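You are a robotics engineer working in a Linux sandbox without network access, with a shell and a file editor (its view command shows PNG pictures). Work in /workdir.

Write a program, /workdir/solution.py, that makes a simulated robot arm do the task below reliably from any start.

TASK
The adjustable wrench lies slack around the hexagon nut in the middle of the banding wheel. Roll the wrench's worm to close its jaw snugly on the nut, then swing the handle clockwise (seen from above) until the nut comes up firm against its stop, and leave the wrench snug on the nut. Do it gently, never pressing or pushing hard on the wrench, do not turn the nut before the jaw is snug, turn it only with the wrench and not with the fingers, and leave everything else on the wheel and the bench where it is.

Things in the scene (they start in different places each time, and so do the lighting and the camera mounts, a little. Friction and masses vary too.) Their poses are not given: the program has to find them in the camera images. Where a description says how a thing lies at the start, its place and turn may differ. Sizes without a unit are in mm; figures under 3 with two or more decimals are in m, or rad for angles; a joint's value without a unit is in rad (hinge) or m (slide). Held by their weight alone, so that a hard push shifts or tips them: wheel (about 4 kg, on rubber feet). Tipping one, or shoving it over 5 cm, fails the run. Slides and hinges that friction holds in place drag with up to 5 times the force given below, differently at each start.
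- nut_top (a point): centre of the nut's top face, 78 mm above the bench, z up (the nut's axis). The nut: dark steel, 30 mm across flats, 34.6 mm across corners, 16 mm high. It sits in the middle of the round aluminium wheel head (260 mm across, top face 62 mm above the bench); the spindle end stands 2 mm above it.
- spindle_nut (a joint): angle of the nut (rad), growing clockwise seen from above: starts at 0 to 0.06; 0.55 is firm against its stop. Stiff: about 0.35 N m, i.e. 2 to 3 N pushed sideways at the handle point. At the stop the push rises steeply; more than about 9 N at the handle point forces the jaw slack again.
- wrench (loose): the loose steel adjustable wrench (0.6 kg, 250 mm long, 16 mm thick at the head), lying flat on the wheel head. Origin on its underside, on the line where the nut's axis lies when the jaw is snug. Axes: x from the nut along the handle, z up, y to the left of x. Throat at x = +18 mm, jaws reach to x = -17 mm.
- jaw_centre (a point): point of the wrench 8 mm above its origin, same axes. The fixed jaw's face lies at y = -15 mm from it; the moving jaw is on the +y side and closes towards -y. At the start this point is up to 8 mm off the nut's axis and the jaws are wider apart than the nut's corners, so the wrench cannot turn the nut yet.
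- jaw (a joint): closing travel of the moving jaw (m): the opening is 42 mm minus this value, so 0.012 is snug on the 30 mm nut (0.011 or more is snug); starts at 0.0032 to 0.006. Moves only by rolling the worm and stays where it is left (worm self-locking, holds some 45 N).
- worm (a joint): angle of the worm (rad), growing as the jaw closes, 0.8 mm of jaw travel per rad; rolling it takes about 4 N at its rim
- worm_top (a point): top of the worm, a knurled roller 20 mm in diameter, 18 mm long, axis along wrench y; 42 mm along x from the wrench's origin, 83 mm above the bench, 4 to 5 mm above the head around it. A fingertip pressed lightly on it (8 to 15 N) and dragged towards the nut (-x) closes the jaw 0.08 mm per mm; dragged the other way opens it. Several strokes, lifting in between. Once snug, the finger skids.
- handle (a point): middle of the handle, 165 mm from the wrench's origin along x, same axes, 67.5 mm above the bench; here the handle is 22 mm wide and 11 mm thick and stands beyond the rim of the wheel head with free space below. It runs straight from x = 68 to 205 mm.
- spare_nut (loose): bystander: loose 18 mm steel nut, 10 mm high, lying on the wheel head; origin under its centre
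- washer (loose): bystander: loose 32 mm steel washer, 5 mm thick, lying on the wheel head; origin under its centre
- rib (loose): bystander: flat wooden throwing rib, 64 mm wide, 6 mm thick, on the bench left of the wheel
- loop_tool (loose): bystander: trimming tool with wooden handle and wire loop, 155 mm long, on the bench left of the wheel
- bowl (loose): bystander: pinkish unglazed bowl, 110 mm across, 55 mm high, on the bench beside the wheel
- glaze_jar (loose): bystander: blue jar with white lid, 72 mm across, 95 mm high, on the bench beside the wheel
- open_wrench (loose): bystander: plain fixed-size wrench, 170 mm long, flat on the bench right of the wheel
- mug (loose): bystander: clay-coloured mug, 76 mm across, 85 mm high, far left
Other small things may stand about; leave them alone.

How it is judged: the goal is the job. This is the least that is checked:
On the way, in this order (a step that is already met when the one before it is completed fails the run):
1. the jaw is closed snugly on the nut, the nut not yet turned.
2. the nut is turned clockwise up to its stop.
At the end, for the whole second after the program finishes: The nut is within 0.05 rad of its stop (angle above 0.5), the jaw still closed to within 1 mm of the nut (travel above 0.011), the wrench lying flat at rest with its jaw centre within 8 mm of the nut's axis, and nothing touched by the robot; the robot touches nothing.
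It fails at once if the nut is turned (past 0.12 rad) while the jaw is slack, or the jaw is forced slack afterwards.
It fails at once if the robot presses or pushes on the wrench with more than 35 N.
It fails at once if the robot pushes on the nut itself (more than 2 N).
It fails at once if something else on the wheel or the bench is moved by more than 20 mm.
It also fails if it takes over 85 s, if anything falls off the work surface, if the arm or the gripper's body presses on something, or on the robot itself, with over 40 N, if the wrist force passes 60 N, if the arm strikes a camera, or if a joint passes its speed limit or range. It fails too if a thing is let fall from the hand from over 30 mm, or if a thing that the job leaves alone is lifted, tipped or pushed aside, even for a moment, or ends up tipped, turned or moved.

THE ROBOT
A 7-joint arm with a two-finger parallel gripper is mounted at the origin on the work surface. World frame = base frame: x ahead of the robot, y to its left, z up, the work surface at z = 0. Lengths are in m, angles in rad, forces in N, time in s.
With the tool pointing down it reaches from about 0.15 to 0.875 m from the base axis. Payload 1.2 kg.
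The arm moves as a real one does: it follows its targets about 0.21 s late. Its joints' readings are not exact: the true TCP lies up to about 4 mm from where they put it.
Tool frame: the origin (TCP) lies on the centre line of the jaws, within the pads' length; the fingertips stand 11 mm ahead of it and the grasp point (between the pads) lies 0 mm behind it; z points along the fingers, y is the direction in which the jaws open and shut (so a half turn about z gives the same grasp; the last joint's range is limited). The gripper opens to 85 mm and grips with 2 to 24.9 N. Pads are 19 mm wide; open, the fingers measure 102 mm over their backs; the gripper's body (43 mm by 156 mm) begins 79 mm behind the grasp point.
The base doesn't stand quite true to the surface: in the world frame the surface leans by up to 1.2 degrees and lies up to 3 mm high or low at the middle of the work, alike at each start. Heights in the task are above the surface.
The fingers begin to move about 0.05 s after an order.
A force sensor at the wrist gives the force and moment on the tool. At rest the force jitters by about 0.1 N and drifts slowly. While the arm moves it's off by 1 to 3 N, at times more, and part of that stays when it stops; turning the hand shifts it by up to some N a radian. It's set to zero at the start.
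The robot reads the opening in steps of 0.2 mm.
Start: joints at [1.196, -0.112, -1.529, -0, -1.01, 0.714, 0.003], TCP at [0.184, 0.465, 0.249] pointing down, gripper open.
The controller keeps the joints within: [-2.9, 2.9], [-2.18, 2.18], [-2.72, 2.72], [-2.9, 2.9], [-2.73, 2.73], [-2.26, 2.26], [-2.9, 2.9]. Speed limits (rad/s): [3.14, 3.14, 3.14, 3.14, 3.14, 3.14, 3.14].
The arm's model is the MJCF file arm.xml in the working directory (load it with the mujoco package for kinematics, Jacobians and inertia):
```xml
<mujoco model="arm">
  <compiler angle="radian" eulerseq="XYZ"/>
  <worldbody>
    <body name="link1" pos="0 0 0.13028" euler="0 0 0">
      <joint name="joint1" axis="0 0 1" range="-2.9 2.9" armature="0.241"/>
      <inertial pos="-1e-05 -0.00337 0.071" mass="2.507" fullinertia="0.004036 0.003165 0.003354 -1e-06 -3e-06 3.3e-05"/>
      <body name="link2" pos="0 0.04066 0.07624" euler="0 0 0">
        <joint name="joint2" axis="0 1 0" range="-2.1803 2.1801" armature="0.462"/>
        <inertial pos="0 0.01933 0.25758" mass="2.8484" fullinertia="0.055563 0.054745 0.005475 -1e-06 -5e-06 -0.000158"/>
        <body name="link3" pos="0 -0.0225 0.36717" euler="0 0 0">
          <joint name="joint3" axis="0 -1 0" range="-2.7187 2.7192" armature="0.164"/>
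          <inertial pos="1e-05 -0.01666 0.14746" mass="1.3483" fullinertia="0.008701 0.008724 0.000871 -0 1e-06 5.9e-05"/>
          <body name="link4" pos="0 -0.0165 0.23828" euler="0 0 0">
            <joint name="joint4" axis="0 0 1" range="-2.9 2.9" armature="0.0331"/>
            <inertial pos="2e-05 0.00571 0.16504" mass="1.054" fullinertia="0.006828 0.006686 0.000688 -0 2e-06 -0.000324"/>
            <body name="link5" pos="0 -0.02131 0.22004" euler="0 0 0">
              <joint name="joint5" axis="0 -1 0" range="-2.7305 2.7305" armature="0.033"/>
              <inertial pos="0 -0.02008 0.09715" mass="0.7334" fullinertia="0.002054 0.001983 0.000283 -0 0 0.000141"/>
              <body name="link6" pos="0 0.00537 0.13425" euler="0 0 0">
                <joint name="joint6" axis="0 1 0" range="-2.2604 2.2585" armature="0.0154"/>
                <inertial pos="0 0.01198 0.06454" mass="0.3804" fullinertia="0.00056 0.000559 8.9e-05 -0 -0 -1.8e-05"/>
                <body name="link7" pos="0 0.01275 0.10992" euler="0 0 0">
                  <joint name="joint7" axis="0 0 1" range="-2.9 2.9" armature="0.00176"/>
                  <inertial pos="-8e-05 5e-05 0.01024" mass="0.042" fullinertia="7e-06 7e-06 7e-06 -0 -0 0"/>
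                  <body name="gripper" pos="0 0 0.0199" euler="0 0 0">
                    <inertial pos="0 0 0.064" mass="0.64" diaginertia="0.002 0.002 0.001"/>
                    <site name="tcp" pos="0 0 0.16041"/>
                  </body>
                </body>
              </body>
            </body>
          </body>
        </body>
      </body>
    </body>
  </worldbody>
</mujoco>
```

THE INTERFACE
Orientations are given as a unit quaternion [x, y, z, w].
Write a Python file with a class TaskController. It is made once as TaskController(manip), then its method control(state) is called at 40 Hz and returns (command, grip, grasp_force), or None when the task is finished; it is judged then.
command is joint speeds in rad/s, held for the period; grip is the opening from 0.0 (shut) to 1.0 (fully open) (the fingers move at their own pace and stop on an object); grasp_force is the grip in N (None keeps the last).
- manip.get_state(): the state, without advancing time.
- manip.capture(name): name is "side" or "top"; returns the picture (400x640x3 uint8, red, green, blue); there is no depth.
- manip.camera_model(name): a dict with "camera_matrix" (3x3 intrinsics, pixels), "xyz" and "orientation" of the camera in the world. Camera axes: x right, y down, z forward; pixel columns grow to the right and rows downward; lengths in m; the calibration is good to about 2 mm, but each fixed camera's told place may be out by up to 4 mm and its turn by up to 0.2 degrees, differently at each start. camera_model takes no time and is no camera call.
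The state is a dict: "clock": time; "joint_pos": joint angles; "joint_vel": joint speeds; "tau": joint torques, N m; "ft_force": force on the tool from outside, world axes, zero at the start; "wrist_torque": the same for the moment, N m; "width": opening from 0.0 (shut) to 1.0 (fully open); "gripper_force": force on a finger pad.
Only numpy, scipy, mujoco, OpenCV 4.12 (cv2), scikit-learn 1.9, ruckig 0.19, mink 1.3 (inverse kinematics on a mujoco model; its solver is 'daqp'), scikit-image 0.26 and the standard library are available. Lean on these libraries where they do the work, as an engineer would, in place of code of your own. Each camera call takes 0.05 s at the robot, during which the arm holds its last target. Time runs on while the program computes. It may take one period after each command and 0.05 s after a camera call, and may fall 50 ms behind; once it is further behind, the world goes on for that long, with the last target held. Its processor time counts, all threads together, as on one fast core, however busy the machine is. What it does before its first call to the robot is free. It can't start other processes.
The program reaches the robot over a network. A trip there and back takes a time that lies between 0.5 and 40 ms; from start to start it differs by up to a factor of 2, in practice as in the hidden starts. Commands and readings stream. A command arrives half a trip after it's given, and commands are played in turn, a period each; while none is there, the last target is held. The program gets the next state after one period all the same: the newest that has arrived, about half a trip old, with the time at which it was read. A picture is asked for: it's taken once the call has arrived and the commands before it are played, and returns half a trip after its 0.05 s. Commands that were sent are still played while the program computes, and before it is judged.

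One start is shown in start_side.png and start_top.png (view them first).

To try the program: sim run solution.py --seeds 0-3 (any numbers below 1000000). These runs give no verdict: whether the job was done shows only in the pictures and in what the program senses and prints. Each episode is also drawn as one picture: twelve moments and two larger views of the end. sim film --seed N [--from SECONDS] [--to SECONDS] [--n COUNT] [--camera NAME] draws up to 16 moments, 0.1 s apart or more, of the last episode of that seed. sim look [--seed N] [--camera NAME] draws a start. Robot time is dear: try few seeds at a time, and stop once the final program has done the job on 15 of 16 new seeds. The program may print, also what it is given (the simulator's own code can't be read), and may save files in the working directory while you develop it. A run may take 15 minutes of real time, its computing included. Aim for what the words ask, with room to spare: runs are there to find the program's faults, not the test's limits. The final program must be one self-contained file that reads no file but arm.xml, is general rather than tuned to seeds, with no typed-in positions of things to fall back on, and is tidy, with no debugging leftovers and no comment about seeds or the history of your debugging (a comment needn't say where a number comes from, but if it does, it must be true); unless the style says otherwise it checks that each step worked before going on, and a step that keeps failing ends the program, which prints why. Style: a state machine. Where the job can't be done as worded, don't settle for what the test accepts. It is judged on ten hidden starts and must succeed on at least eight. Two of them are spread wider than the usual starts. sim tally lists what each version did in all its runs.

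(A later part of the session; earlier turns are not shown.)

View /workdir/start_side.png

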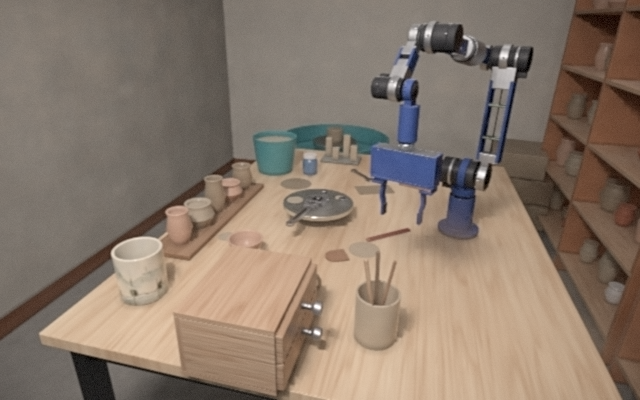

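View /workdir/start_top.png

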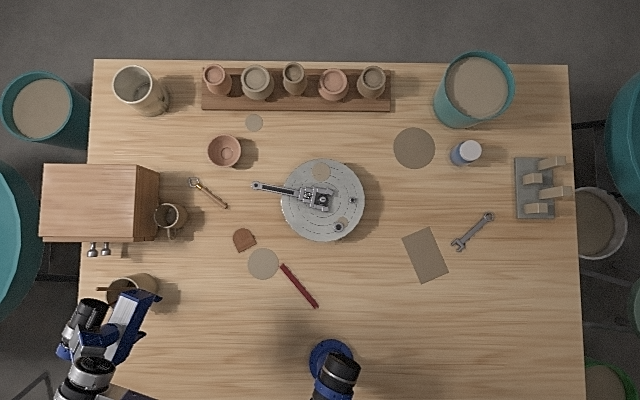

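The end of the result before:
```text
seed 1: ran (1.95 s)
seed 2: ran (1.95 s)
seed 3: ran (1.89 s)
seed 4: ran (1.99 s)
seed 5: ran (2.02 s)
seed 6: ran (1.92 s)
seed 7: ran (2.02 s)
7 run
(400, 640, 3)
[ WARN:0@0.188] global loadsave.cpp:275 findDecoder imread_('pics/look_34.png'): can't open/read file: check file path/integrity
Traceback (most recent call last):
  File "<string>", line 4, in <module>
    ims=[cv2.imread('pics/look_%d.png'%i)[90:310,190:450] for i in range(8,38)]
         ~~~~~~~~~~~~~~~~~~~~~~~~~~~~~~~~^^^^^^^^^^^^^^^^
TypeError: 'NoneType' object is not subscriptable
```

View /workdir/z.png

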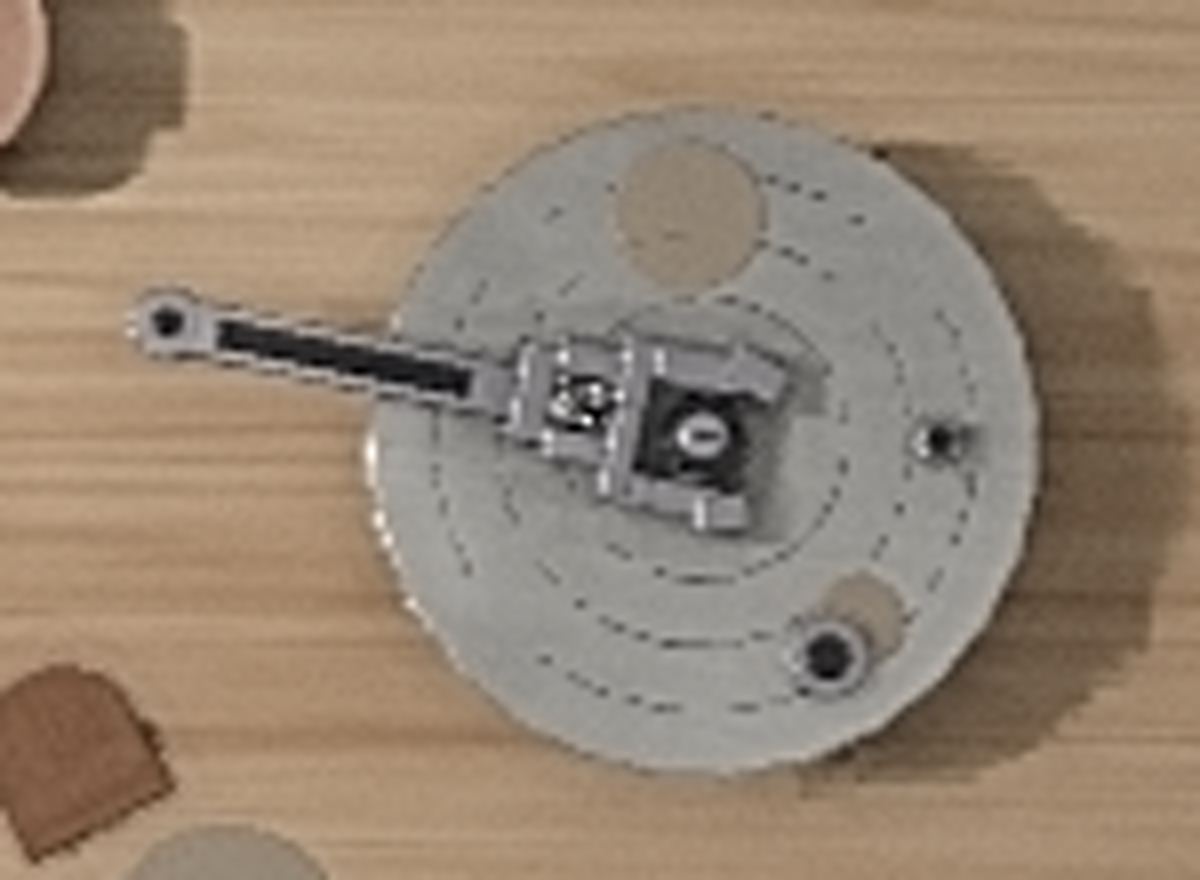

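```bash
cd /workdir; ls pics; sim look --seed 34 --camera top; python -c "
import cv2,numpy as np
ims=[cv2.imread('pics/look_%d.png'%i)[90:310,190:450] for i in range(8,32)]
cv2.imwrite('z.png',np.vstack([np.hstack(ims[i:i+6]) for i in range(0,24,6)]))"
```

View /workdir/z.png

```text
look_1.png
look_10.png
look_11.png
look_12.png
look_13.png
look_14.png
look_15.png
look_16.png
look_17.png
look_18.png
look_19.png
look_2.png
look_20.png
look_21.png
look_22.png
look_23.png
look_24.png
look_25.png
look_26.png
look_27.png
look_28.png
look_29.png
look_3.png
look_30.png
look_31.png
look_32.png
look_33.png
look_4.png
look_5.png
look_6.png
look_7.png
look_8.png
look_9.png
picture: /workdir/pics/look_34.png
```

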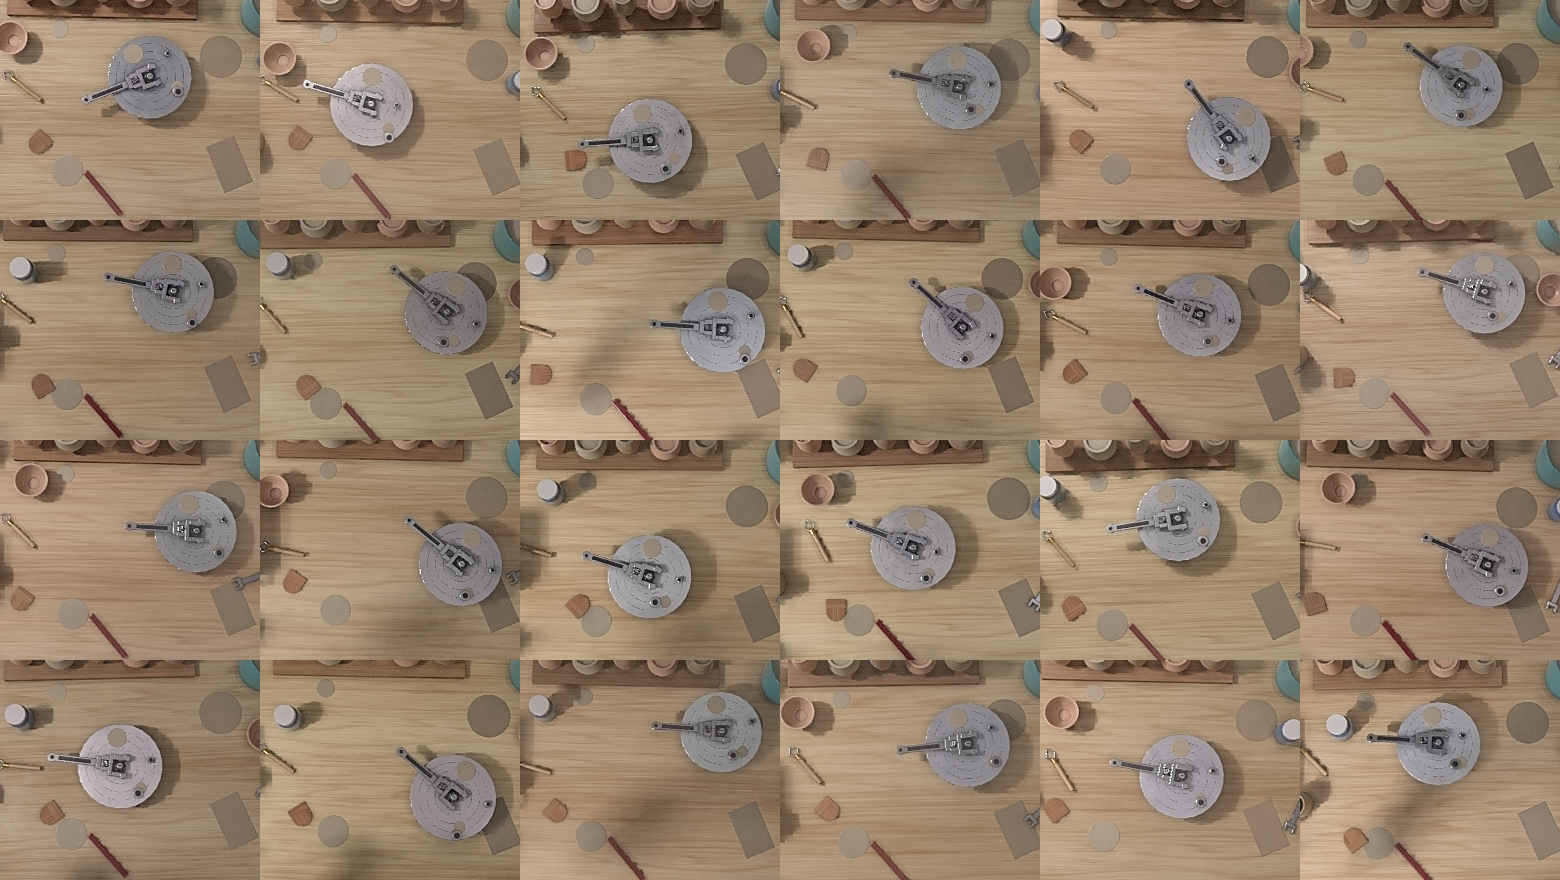

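```bash
cd /workdir; cat > vis.py <<'E'
import cv2, numpy as np
from scipy.ndimage import map_coordinates, gaussian_filter1d, gaussian_filter
from scipy.optimize import least_squares, minimize
from scipy.spatial.transform import Rotation
WHEEL_RADIUS=0.13; WHEEL_TOP=0.062; HANDLE_TOP=0.073
def unit(a): return np.stack([np.cos(a),np.sin(a)],-1)
class View:
    def __init__(s,model,picture):
        s.K=np.asarray(model['camera_matrix']); s.xyz=np.asarray(model['xyz']); s.R=Rotation.from_quat(model['orientation']).as_matrix()
        rgb=np.asarray(picture,np.float32); s.rgb=rgb
        s.light=rgb.mean(2)
        s.warmth=(rgb[...,0]-rgb[...,2])/(rgb[...,0]+rgb[...,2]+10)
    def sample(s,layer,xy,z):
        p=np.concatenate([xy,np.full(xy.shape[:-1]+(1,),z)],-1)
        uv=(p-s.xyz)@s.R@s.K.T
        return map_coordinates(layer,[uv[...,1]/uv[...,2],uv[...,0]/uv[...,2]],order=1,mode='nearest')
def find_wheel(v):
    step=0.005
    grid=np.stack(np.meshgrid(np.arange(0.05,0.9,step),np.arange(-0.55,0.55,step),indexing='ij'),-1)
    w=v.sample(v.warmth,grid,WHEEL_TOP).astype(np.float32)
    r=np.hypot(*np.mgrid[-31:32,-31:32])*step
    inside=(r<WHEEL_RADIUS-0.003)&(r>0.06); outside=(r>WHEEL_RADIUS+0.003)&(r<0.155)
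    k=outside/outside.sum()-inside/inside.sum()
    sc=cv2.filter2D(np.clip(w,0,0.25),-1,k.astype(np.float32))
    c=grid[np.unravel_index(sc.argmax(),sc.shape)]
    rays=unit(np.linspace(0,2*np.pi,120,endpoint=False)); rr=np.arange(0.115,0.145,0.0005)
    for _ in range(2):
        prof=v.sample(v.warmth,c+rays[:,None]*rr[:,None],WHEEL_TOP)
        g=gaussian_filter1d(prof,4,axis=1,order=1)
        pts=c+rays*rr[g.argmax(1),None]
        fit=least_squares(lambda p:np.linalg.norm(pts-p[:2],axis=1)-p[2],[*c,WHEEL_RADIUS],loss='cauchy',f_scale=0.001)
        c=fit.x[:2]
    return c,fit.x[2],np.mean(abs(fit.fun)<0.002),sc.max()
def rect(v,o,a,z,x=(-0.04,0.24),y=(-0.05,0.05),st=0.0005):
    Y,X=np.meshgrid(np.arange(y[1],y[0],-st),np.arange(*x,st),indexing='ij')
    xy=o+X[...,None]*unit(a)+Y[...,None]*unit(a+np.pi/2)
    return np.stack([v.sample(v.rgb[...,i],xy,z) for i in range(3)],-1)
def find_stripe(v,c):
    xs=np.arange(0.095,0.18,0.003)
    def score(a,off):
        a=np.asarray(a)[...,None,None]; off=np.asarray(off)[...,None,None]
        ys=np.array([-0.0085,-0.002,0.002,0.0085])+off
        xy=c+xs[:,None,None]*unit(a)+ys[...,None]*unit(a+np.pi/2)
        L=np.log(v.sample(v.light,xy,HANDLE_TOP)+10)
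        return (np.minimum(L[...,0],L[...,3])-(L[...,1]+L[...,2])/2).mean(-1)
    A=np.radians(np.arange(0,360,0.5)); s=score(A,0*A); a=A[s.argmax()]
    ys=np.arange(-0.012,0.01201,0.00025)
    o=c
    for _ in range(3):
        xy=o+xs[:,None,None]*unit(a)+ys[:,None]*unit(a+np.pi/2)
        L=v.sample(v.light,xy,HANDLE_TOP)
        lo=L[:,24:-24].min(1,keepdims=True); hi=np.minimum(L[:,:40].max(1),L[:,-40:].max(1))[:,None]
        w=np.clip((lo+0.7*(hi-lo))-L,0,None)*(abs(ys)<0.0085)
        yc=(w*ys).sum(1)/(w.sum(1)+1e-9)
        sl,ic=np.polyfit(xs,yc,1)
        o=o+ic*unit(a+np.pi/2); a+=np.arctan(sl)
    return o,a,s.max(),np.std(yc-sl*xs-ic)
if __name__=='__main__':
    import pickle,glob,time
    out=[]
    for f in sorted(glob.glob('data/p*.pkl')):
        d=pickle.load(open(f,'rb')); t=time.time()
        v=View(d['top_cam'],np.mean(d['top'],0))
        c,r,inl,sc=find_wheel(v); o,a,s,res=find_stripe(v,c)
        print(c.round(4),round(r,4),inl,sc,'off',((o-c)@unit(a+np.pi/2)*1e3).round(1),np.degrees(a).round(1),s.round(2),res.round(5),time.time()-t,d['top_cam']['xyz'])
        out.append(rect(v,o,a,0.075))
    out.append(np.mean(out,0)); out.append(out[-1]*0)
    im=np.vstack([np.hstack(out[i:i+2]) for i in range(0,10,2)])
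    cv2.imwrite('z.png',cv2.resize(im[...,::-1],None,fx=1.3,fy=1.3))
E
python vis.py
```

View /workdir/z.png

```text
[ 0.4391 -0.0149] 0.1296 0.9583333333333334 0.14332901 off -1.9 70.7 0.85 0.00028 0.04691052436828613 [0.4223079  0.02332384 1.21198787]
[0.4425 0.0947] 0.1287 0.9083333333333333 0.1559955 off -3.4 115.5 0.63 0.00021 0.029291629791259766 [0.40654783 0.03303165 1.23531112]
[ 0.5803 -0.1301] 0.1292 0.85 0.15469691 off -3.0 81.2 0.94 0.00015 0.029589414596557617 [0.43040061 0.03437219 1.23888914]
[ 0.6087 -0.0122] 0.1299 0.6916666666666667 0.1560625 off -1.7 65.5 0.99 0.00019 0.02886366844177246 [0.41609268 0.05050324 1.23973338]
[0.4463 0.044 ] 0.1284 0.8833333333333333 0.14517233 off -2.9 70.3 0.67 0.00041 0.027767181396484375 [0.40869959 0.02101253 1.23734832]
[0.4312 0.0937] 0.129 0.8 0.15315275 off -3.9 74.6 0.78 0.00029 0.028345108032226562 [0.41720946 0.0448388  1.22517436]
[0.5379 0.0919] 0.129 0.8916666666666667 0.16251987 off -2.7 75.6 0.78 0.00024 0.02520608901977539 [0.40602332 0.02507467 1.21762621]
[ 0.5892 -0.0996] 0.1295 0.9666666666666667 0.14188673 off -3.3 64.6 0.83 0.00021 0.02516317367553711 [0.44497454 0.01839641 1.22612779]
[ WARN:0@0.813] global loadsave.cpp:1063 imwrite_ Unsupported depth image for selected encoder is fallbacked to CV_8U.
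```

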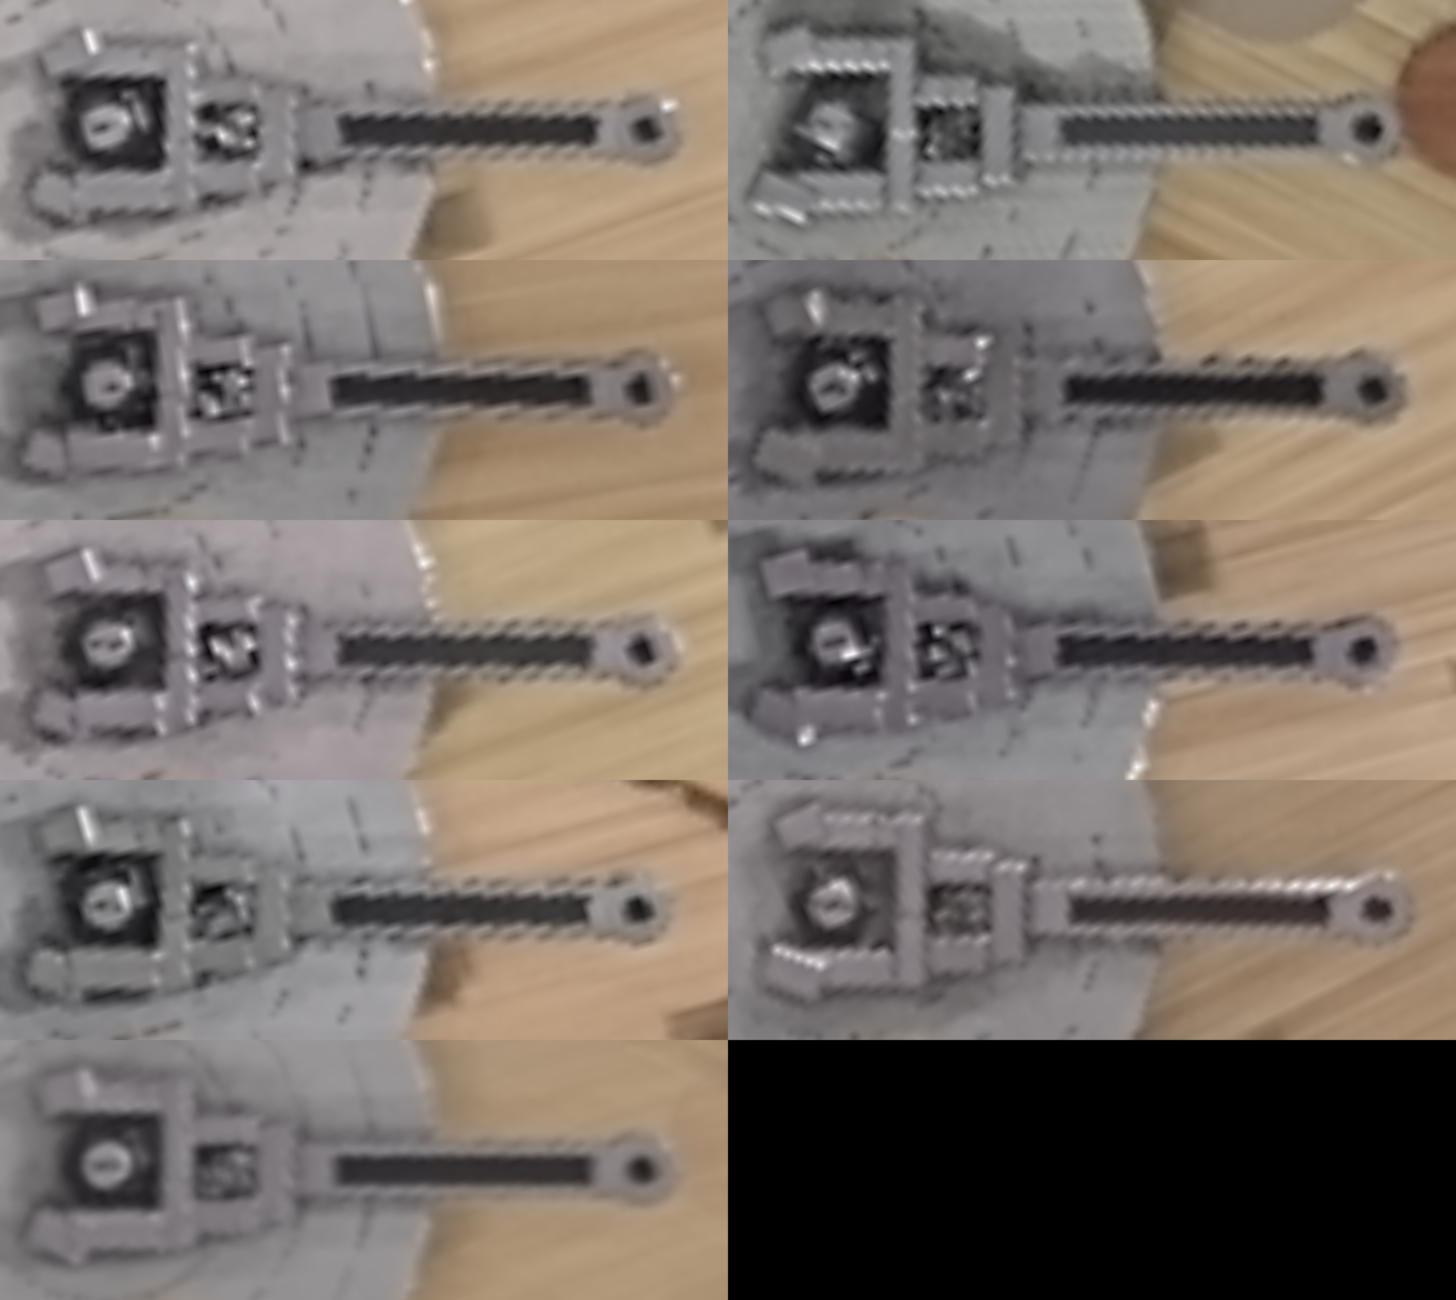

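```bash
cd /workdir; cat > base.txt <<'E'
import mink, mujoco, pickle
from ruckig import InputParameter, Ruckig, Trajectory
DT=0.025
def down(yaw):
    c,s=np.cos(yaw),np.sin(yaw)
    return np.array([[c,s,0],[s,-c,0],[0,0,-1.]])
class Base:
    def __init__(s,m):
        s.m=m; s.model=mujoco.MjModel.from_xml_path('arm.xml'); s.cfg=mink.Configuration(s.model); s.meas=mink.Configuration(s.model)
        s.task=mink.FrameTask('tcp','site',1.0,0.5); s.post=mink.PostureTask(s.model,1e-2)
        s.lim=[mink.ConfigurationLimit(s.model),mink.VelocityLimit(s.model,{f'joint{i}':2.0 for i in range(1,8)})]
        s.gen=None; s.log=[]; s.tag=''; s.grip=0.; s.pics=[]
    def control(s,st):
        s.st=st; s.meas.update(st['joint_pos']); T=s.meas.get_transform_frame_to_world('tcp','site').as_matrix()
        s.tip=T[:3,3]+0.011*T[:3,2]; s.f=np.array(st['ft_force'])
        if s.gen is None:
            s.cfg.update(st['joint_pos']); s.post.set_target(st['joint_pos']); s.goal=np.r_[s.tip,np.arctan2(T[1,0],T[0,0])]; s.gen=s.run()
        try: next(s.gen)
        except StopIteration:
            pickle.dump((s.log,s.pics,s.info),open('log.pkl','wb')); return None
        s.log.append(dict(st,tag=s.tag,tip=s.tip.copy(),goal=s.goal.copy(),R=T[:3,:3],qc=s.cfg.q.copy()))
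        s.task.set_target(mink.SE3.from_rotation_and_translation(mink.SO3.from_matrix(down(s.goal[3])),s.goal[:3]+[0,0,0.011]))
        v=mink.solve_ik(s.cfg,[s.task,s.post],DT,'daqp',damping=1e-6,limits=s.lim); s.cfg.integrate_inplace(v,DT)
        return v,s.grip,24.
    def move(s,to,v=0.3,a=0.8):
        i=InputParameter(4); i.current_position=list(s.goal); i.target_position=list(to)
        i.max_velocity=[v]*3+[1.5]; i.max_acceleration=[a]*3+[4]; i.max_jerk=[10*a]*3+[40]
        tr=Trajectory(4); Ruckig(4).calculate(i,tr)
        for t in np.arange(DT,tr.duration+DT,DT):
            s.goal=np.array(tr.at_time(min(t,tr.duration))[0]); yield
    def wait(s,t):
        for _ in range(round(t/DT)): yield
    def look(s):
        p=np.mean([s.m.capture('top') for _ in range(2)],0); s.pics.append((s.m.camera_model('top'),p)); return View(*s.pics[-1])
E
cat > e1.txt <<'E'
class TaskController(Base):
    def run(s):
        v=s.look(); c,*_=find_wheel(v); o,a,*_=find_stripe(v,c); s.info=dict(c=c,o=o,a=a)
        print(s.goal,c,a)
        yaw=a+np.pi*round((s.goal[3]-a)/np.pi)
        w=o+0.046*unit(a)
        s.tag='go'
        yield from s.move([*w,0.24,yaw]); yield from s.move([*w,0.097,yaw]); yield from s.wait(0.8)
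        f0=s.f.copy(); s.tag='down'
        while s.f[2]-f0[2]<5 and s.goal[2]>0.07:
            s.goal[2]-=0.004*DT; yield
        yield from s.wait(1)
        print(s.goal,s.tip,s.f-f0)
        def hold(F): s.goal[2]+=np.clip((s.f[2]-f0[2]-F)*0.0003,-0.005,0.005)*DT
        s.tag='press'
        for _ in range(60): hold(10); yield
        print(s.goal,s.tip,s.f-f0)
        s.tag='drag'
        for _ in range(100):
            hold(10); s.goal[:2]-=unit(a)*0.005*DT; yield
            if s.f[2]-f0[2]>20: break
        yield from s.wait(0.5)
        s.tag='up'
        yield from s.move(s.goal+[0,0,0.02,0],0.05); yield from s.wait(1)
E
cat > plot.py <<'E'
import pickle,numpy as np,cv2,sys
log,pics,info=pickle.load(open(sys.argv[1],'rb')); t0,t1=float(sys.argv[2]),float(sys.argv[3])
log=[l for l in log if t0<=l['clock']<=t1]
G=lambda k:np.array([l[k] for l in log]); t=G('clock'); a=info['a']; R=np.array([[np.cos(a),-np.sin(a),0],[np.sin(a),np.cos(a),0],[0,0,1]]); c=np.r_[info['c'],0]
tip=(G('tip')-c)@R*1e3; goal=(G('goal')[:,:3]-c)@R*1e3; f=G('ft_force')@R; m=G('wrist_torque')@R
panels=[('x',[tip[:,0],goal[:,0]]),('y',[tip[:,1],goal[:,1]]),('z',[np.minimum(tip[:,2],100),np.minimum(goal[:,2],100)]),('F xyz=b,r,g',list(f.T)),('M',list(m.T))]
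W=1500;Hs=[170,170,200,380,170];ims=[]
for (n,ys),H in zip(panels,Hs):
    im=np.full((H,W,3),255,np.uint8); lo=min(y.min() for y in ys);hi=max(y.max() for y in ys)+1e-6
    X=lambda t_:60+(t_-t[0])/(t[-1]-t[0])*(W-70); Y=lambda y:H-15-(y-lo)/(hi-lo)*(H-30)
    def ticks(lo,hi,n):
        s=10**np.floor(np.log10((hi-lo)/n)); s*=[k for k in(1,2,5,10) if (hi-lo)/(s*k)<=n*1.3][0]; return np.arange(np.ceil(lo/s)*s,hi,s)
    for v in ticks(lo,hi,H/28): cv2.line(im,(60,int(Y(v))),(W,int(Y(v))),(225,)*3); cv2.putText(im,'%g'%round(v,4),(2,int(Y(v))+4),0,0.4,(0,0,0))
    for v in ticks(t[0],t[-1],25): cv2.line(im,(int(X(v)),0),(int(X(v)),H),(225,)*3); cv2.putText(im,'%g'%round(v,3),(int(X(v)),H-3),0,0.4,(0,0,0))
    for y,col in zip(ys,[(255,0,0),(0,0,255),(0,140,0)]): cv2.polylines(im,[np.int32(np.c_[X(t),Y(y)]*8)],False,col,1,cv2.LINE_AA,3)
    cv2.putText(im,n,(65,14),0,0.5,(0,0,0)); ims.append(im)
cv2.imwrite('z.png',np.vstack(ims))
E
mk(){ sed '/^if __name__/,$d' vis.py | cat - base.txt $1.txt > $1.py; }; mk e1; sim run e1.py --seeds 0; python plot.py log.pkl 0 30; ls -t pics | head -3
```

View /workdir/z.png

```text
seed 0: ran (17.68 s)
  peaks (forces smoothed over 0.04 s; joint_speed as a share of its limit): {'wrist_N': 12.35, 'joint_speed': 0.28}
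  printed:
    [ 0.1818829   0.46244665  0.2338212  -1.94602936] [ 0.43919808 -0.01491368] 1.2341624380366043
    [ 0.45624066  0.02783184  0.0753     -1.90743022] [0.46090036 0.02724357 0.08168393] [-1.90008944 -0.18673246  7.47423809]
    [ 0.45624066  0.02783184  0.07447048 -1.90743022] [0.46089692 0.02723019 0.08161553] [-2.30306313 -0.10368331  9.04520628]
seed 0 drawn, picture: /workdir/pics/film_9_0.png
1 run
film_9_0.png
look_34.png
look_33.png
```

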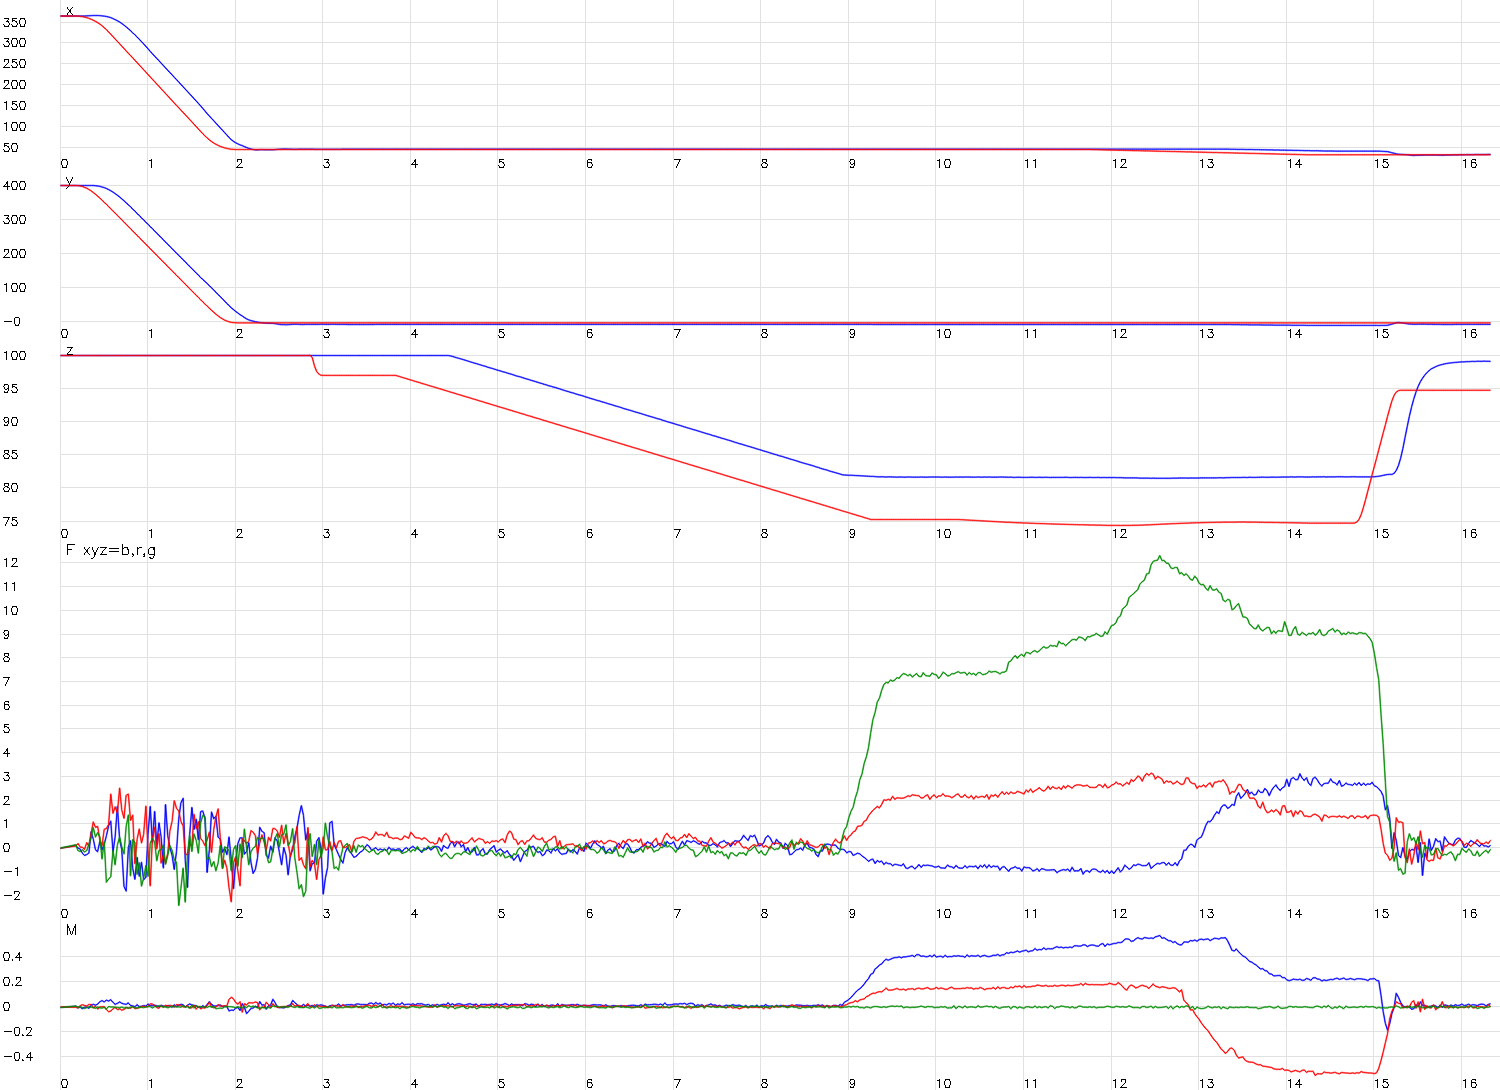

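```bash
cd /workdir; python plot.py log.pkl 8 17; python -c "
import pickle,numpy as np
np.set_printoptions(precision=2,suppress=True,linewidth=200)
log,_,_=pickle.load(open('log.pkl','rb'))
print(np.diff([l['clock'] for l in log]).max())
for l in log[:6]+log[6::12]: print('%.2f'%l['clock'],l['tag'],(l['joint_pos']-l['qc'])*1e3,(l['tip']-l['goal'][:3])*1e3,l['ft_force'],l['tau'],round(l['width'],3))
print(log[-1]['qc'])
"
```

View /workdir/z.png

View /workdir/pics/film_9_0.png

```text
0.175
0.00 go [0. 0. 0. 0. 0. 0. 0.] [-0.02  0.02 -0.02] [0. 0. 0.] [ -0.07 -12.68  15.29  -0.57   1.31   0.     0.01] 1.0
0.17 go [-0.06 10.24  9.6   0.01 -1.6   9.23  0.04] [-0.08  0.23 -0.11] [-0.05  0.13  0.14] [ -0.06 -12.68  15.29  -0.53   1.31  -0.01  -0.01] 1.0
0.20 go [ 0.33 10.48  9.63  0.01 -1.45  9.11  0.9 ] [-0.48  0.65 -0.21] [-0.18  0.07 -0.11] [ -0.06 -12.67  15.29  -0.54   1.32   0.    -0.01] 1.0
0.23 go [ 1.35 11.04  9.92  0.   -1.29  9.17  2.43] [-1.26  1.36 -0.32] [-0.06 -0.02 -0.14] [ -0.05 -12.68  15.28  -0.54   1.31   0.     0.01] 1.0
0.25 go [ 3.35 12.11 10.72  0.01 -0.84  9.45  4.95] [-2.52  2.58 -0.37] [-0.1  -0.19 -0.07] [ -0.06 -14.31  14.61  -0.54   1.34  -0.1    0.  ] 0.994
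0.28 go [ 6.63 13.76 12.01  0.01  0.    9.73  8.72] [-4.27  4.37 -0.43] [-0.05 -0.32 -0.16] [ -0.22 -16.75  13.16  -0.53   1.62  -0.18   0.  ] 0.974
0.30 go [11.21 15.65 13.64  0.03  0.99  9.33 13.81] [-6.47  6.76 -0.39] [-0.31 -0.18 -0.11] [ -0.6  -17.18  13.22  -0.56   1.75  -0.18  -0.01] 0.948
0.60 go [110.81  67.74  60.18   0.36  33.7   16.29 114.59] [-37.73  58.91   3.06] [-1.44  0.33 -0.1 ] [ -1.7  -15.84  12.6   -0.72   0.98  -0.16  -0.04] 0.502
0.90 go [166.21  78.1   64.23  -0.22  40.45  15.44 170.3 ] [-40.48  79.49   3.78] [-1.15 -0.85 -0.62] [ -0.96 -12.59  12.61  -0.56   1.03  -0.19  -0.04] 0.049
1.20 go [193.71  34.53  30.23  -0.34  22.84  11.35 197.07] [-41.02  79.4    3.91] [ 1.21  1.52 -0.68] [-0.86 -9.85 12.58 -0.51  1.06 -0.21 -0.03] 0.005
1.50 go [199.67 -18.77  -6.85  -0.4   -1.06   3.33 203.01] [-41.17  79.44   3.8 ] [ 0.48  1.65 -0.14] [-0.8  -8.9  12.55 -0.51  1.05 -0.18 -0.05] 0.005
1.80 go [159.27 -74.45 -52.4   -0.42 -25.47  -6.96 164.02] [-43.52  65.66   1.45] [-1.41  0.98 -0.63] [-0.76 -4.47 17.87 -0.53  1.69  0.17 -0.03] 0.005
2.10 go [ 28.76 -37.2  -26.75  -1.72  -8.73  -6.02  42.5 ] [-12.5   11.79   1.84] [-0.38 -0.14  0.8 ] [-0.26 -7.68 18.05 -0.09  1.59  0.2  -0.02] 0.005
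2.40 go [ -3.2   -8.73  54.18   0.01 -10.66  43.54   1.44] [ 0.85 -0.91 37.97] [-0.26  0.18 -0.58] [-0.7  -7.87 12.47 -0.02  1.66 -0.19 -0.05] 0.005
2.70 go [ -3.28 -26.43 111.25   0.03 -38.3   87.11  -0.89] [ 4.16 -0.74 73.83] [-0.58  1.09 -1.03] [ 0.28 -6.99 12.33 -0.04  1.61 -0.25 -0.04] 0.005
3.00 go [ -3.31 -16.52  40.32   0.12 -13.52  34.22  -0.98] [ 4.19 -0.71 27.87] [-1.08 -1.67  0.02] [ 0.4  -8.94 13.51 -0.08  1.52 -0.22 -0.01] 0.005
3.30 go [-3.31 -4.7   7.63  0.09  4.61  4.84 -1.  ] [ 4.68 -0.69  6.52] [-0.18 -0.07 -0.16] [ 0.67 -8.41 12.72 -0.2   1.39 -0.22  0.05] 0.005
3.60 go [-3.32 -3.98  4.92  0.09  5.8   2.33 -0.58] [ 4.6  -0.7   4.85] [-0.63  0.24 -0.22] [ 0.96 -8.24 12.57 -0.29  1.39 -0.2   0.04] 0.005
3.90 down [-3.01 -3.86  4.73  0.1   5.65  2.36 -0.44] [ 4.42 -0.56  4.79] [-0.4  -0.03 -0.23] [ 0.86 -8.23 12.55 -0.41  1.37 -0.2   0.04] 0.005
4.20 down [-2.89 -4.31  5.63  0.08  5.    3.13 -0.43] [ 4.39 -0.52  5.41] [-0.27  0.11  0.08] [ 0.86 -8.21 12.53 -0.51  1.37 -0.21  0.02] 0.005
4.50 down [-2.88 -4.33  5.68 -0.06  4.95  3.19 -0.42] [ 4.39 -0.57  5.45] [-0.19  0.12 -0.27] [ 0.84 -8.23 12.54 -0.5   1.37 -0.21  0.04] 0.005
4.80 down [-2.9  -4.35  5.68 -0.07  4.94  3.21 -0.4 ] [ 4.4  -0.58  5.45] [-0.39  0.02 -0.31] [ 0.8  -8.24 12.53 -0.55  1.38 -0.21  0.03] 0.005
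5.10 down [-2.9  -4.34  5.69 -0.2   4.96  3.21 -0.4 ] [ 4.43 -0.63  5.45] [-0.55  0.08 -0.38] [ 0.78 -8.26 12.52 -0.48  1.37 -0.22  0.03] 0.005
5.40 down [-2.93 -4.36  5.69 -0.21  4.94  3.22 -0.42] [ 4.43 -0.65  5.46] [-0.5   0.25 -0.35] [ 0.76 -8.28 12.53 -0.45  1.38 -0.22  0.02] 0.005
5.70 down [-2.92 -4.37  5.68 -0.18  4.94  3.19 -0.38] [ 4.45 -0.63  5.46] [-0.36 -0.08 -0.04] [ 0.73 -8.28 12.51 -0.43  1.37 -0.21  0.04] 0.005
6.00 down [-2.91 -4.36  5.67 -0.18  4.93  3.19 -0.34] [ 4.45 -0.63  5.44] [0.11 0.18 0.09] [ 0.71 -8.28 12.52 -0.42  1.35 -0.21  0.03] 0.005
6.30 down [-2.91 -4.36  5.68 -0.2   4.94  3.19 -0.34] [ 4.47 -0.63  5.45] [-0.32 -0.07 -0.22] [ 0.69 -8.31 12.53 -0.39  1.35 -0.22  0.01] 0.005
6.60 down [-2.91 -4.39  5.65 -0.19  4.93  3.19 -0.36] [ 4.47 -0.63  5.44] [-0.24  0.01 -0.11] [ 0.66 -8.32 12.53 -0.36  1.36 -0.2   0.03] 0.005
6.90 down [-2.91 -4.39  5.67 -0.15  4.92  3.18 -0.37] [ 4.49 -0.61  5.45] [-0.47  0.25  0.26] [ 0.66 -8.35 12.51 -0.35  1.35 -0.19  0.02] 0.005
7.20 down [-2.93 -4.39  5.66 -0.2   4.91  3.17 -0.37] [ 4.5  -0.64  5.44] [-0.38  0.39 -0.07] [ 0.63 -8.35 12.47 -0.33  1.34 -0.19  0.  ] 0.005
7.50 down [-2.92 -4.4   5.64 -0.17  4.91  3.19 -0.37] [ 4.5  -0.62  5.43] [-0.11  0.09 -0.1 ] [ 0.59 -8.35 12.49 -0.31  1.35 -0.2   0.02] 0.005
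7.80 down [-2.9  -4.41  5.65 -0.19  4.92  3.19 -0.39] [ 4.52 -0.62  5.44] [ 0.17  0.51 -0.2 ] [ 0.57 -8.38 12.47 -0.31  1.33 -0.22  0.01] 0.005
8.10 down [-2.91 -4.43  5.62 -0.16  4.94  3.19 -0.37] [ 4.53 -0.62  5.43] [0.17 0.41 0.06] [ 0.55 -8.4  12.48 -0.29  1.35 -0.22  0.01] 0.005
8.40 down [-2.92 -4.43  5.63 -0.16  4.9   3.18 -0.36] [ 4.54 -0.62  5.43] [-0.19 -0.02  0.24] [ 0.54 -8.4  12.45 -0.27  1.33 -0.22 -0.01] 0.005
8.70 down [-2.92 -4.41  5.63 -0.17  4.93  3.2  -0.37] [ 4.55 -0.62  5.42] [-0.18 -0.07  0.08] [ 0.51 -8.42 12.44 -0.25  1.33 -0.21 -0.01] 0.005
9.00 down [-2.89 -4.58  5.96 -0.16  4.78  3.56 -0.39] [ 4.57 -0.6   5.66] [-0.5   0.02  1.27] [ 0.49 -7.99 12.02 -0.25  1.36 -0.29 -0.  ] 0.005
9.30 down [-2.91 -5.31  7.11 -0.17  4.13  4.67 -0.51] [ 4.64 -0.61  6.45] [-1.79 -0.06  5.72] [ 0.5  -6.25 10.45 -0.23  1.64 -0.71 -0.01] 0.005
9.60 down [-2.91 -5.28  7.   -0.13  4.3   4.63 -2.38] [ 4.66 -0.6   6.39] [-2.23 -0.    7.28] [ 0.48 -5.68  9.94 -0.2   1.75 -0.88  0.02] 0.005
9.90 down [-2.9  -5.28  6.99 -0.13  4.29  4.61 -2.39] [ 4.66 -0.59  6.38] [-2.36  0.06  7.25] [ 0.48 -5.68  9.91 -0.22  1.77 -0.9   0.  ] 0.005
10.20 down [-2.92 -5.28  6.98 -0.16  4.3   4.6  -2.39] [ 4.66 -0.61  6.38] [-2.33 -0.08  7.34] [ 0.49 -5.68  9.91 -0.21  1.77 -0.88 -0.01] 0.005
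10.50 press [-2.91 -5.43  7.2  -0.15  4.1   4.82 -2.38] [ 4.64 -0.6   6.57] [-2.28  0.02  7.39] [ 0.46 -5.6   9.85 -0.22  1.78 -0.91  0.  ] 0.005
10.80 press [-2.92 -5.61  7.49 -0.14  3.92  5.06 -2.37] [ 4.66 -0.61  6.78] [-2.5  -0.05  7.46] [ 0.48 -5.36  9.8  -0.23  1.83 -0.95 -0.  ] 0.005
11.10 press [-2.89 -5.8   7.61 -0.13  3.95  5.34 -2.4 ] [ 4.67 -0.59  6.93] [-2.54 -0.13  8.29] [ 0.49 -5.14  9.59 -0.22  1.81 -1.01  0.01] 0.005
11.40 press [-2.89 -5.92  7.74 -0.13  3.74  5.36 -2.38] [ 4.66 -0.59  7.04] [-2.74 -0.08  8.71] [ 0.48 -4.97  9.49 -0.22  1.86 -1.01 -0.01] 0.005
11.70 press [-2.9  -6.01  7.85 -0.13  3.75  5.56 -2.4 ] [ 4.66 -0.59  7.13] [-2.8  -0.05  8.75] [ 0.5  -4.82  9.4  -0.2   1.87 -1.06  0.03] 0.005
12.00 drag [-0.66 -4.96  8.88 -0.15  4.14  5.86 -0.14] [5.09 0.57 7.2 ] [-2.82 -0.03  9.38] [-0.22 -5.34  9.18 -0.2   1.85 -1.07 -0.03] 0.005
12.30 drag [ 2.3  -3.49  9.95 -0.01  4.8   6.03  0.45] [5.58 2.01 7.11] [-3.09  0.36 10.9 ] [-0.8  -7.29  8.46 -0.22  1.69 -1.12 -0.04] 0.005
12.60 drag [ 5.43 -2.08 10.71 -0.06  5.64  5.92  0.51] [6.07 3.45 6.9 ] [-2.78  0.33 12.12] [-0.81 -8.69  7.98 -0.22  1.44 -1.1  -0.05] 0.005
12.90 drag [ 7.67 -1.79 10.6   0.6   6.66  5.18  8.39] [6.56 4.77 6.78] [-2.56  1.07 11.32] [-1.16 -8.92  8.12 -0.38  1.16 -1.   -0.05] 0.005
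13.20 drag [ 8.83 -1.61 10.47  2.6   7.62  4.43  8.63] [7.04 6.12 6.69] [-2.12  2.36 10.92] [-1.9  -9.14  8.22 -0.88  0.9  -0.85 -0.05] 0.005
13.50 drag [ 9.45 -1.43 10.48  3.22  9.07  2.72  8.68] [8.13 6.7  6.73] [-1.6   2.88  9.73] [-2.   -9.49  8.24 -1.03  0.67 -0.54 -0.06] 0.005
13.80 drag [ 9.63 -1.26 10.61  3.31 10.18  1.4   8.72] [9.05 6.84 6.8 ] [-0.7   2.58  9.29] [-2.09 -9.65  8.2  -1.04  0.45 -0.28 -0.05] 0.005
14.10 drag [ 9.62 -1.23 10.7   3.29 10.99  0.45  8.71] [9.73 6.83 6.89] [-0.52  3.24  9.33] [-2.08 -9.67  8.14 -1.04  0.28 -0.16 -0.05] 0.005
14.40 drag [ 8.46 -1.85 10.24  3.49 11.1  -0.78  7.48] [10.    6.25  6.95] [-0.21  2.85  8.99] [-2.14 -9.55  8.11 -1.09  0.14 -0.17 -0.04] 0.005
14.70 drag [ 7.38 -2.35  9.81  3.46 10.95 -1.16  6.37] [9.93 5.74 6.96] [-0.3   2.95  9.1 ] [-2.14 -9.55  8.09 -1.09  0.17 -0.17 -0.04] 0.005
15.00 up [  7.34   3.38  -0.     3.46  17.09 -10.94   6.32] [ 9.91  5.72 -1.56] [-0.44  2.93  8.2 ] [ -2.13 -10.04   9.28  -1.07   0.2    0.05  -0.05] 0.005
15.30 up [  0.87   6.93 -15.36  -0.05  13.05  -7.85   2.65] [ -0.25   0.88 -10.24] [-1.17 -0.02 -0.87] [ -0.74 -14.71  18.88  -0.53   0.97   0.05  -0.03] 0.005
15.60 up [-4.87 -2.55  1.89 -0.69  6.66  1.82  0.23] [ 3.58 -1.85  2.65] [ 0.33 -0.55 -0.02] [  0.08 -13.66  17.68  -0.11   0.71   0.18  -0.01] 0.005
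15.90 up [-5.33 -3.56  4.02 -0.46  5.77  2.28 -0.21] [ 4.18 -1.94  4.17] [-0.05  0.16 -0.3 ] [  0.97 -13.79  17.84   0.     0.76   0.12  -0.04] 0.005
16.20 up [-3.22 -3.64  4.33 -0.22  5.75  2.29 -0.38] [ 4.29 -0.88  4.36] [-0.19  0.13 -0.34] [  0.85 -13.81  17.83  -0.02   0.77   0.06  -0.03] 0.005
[ 0.04 -0.18 -1.87 -0.   -0.96  0.49 -1.19]
```

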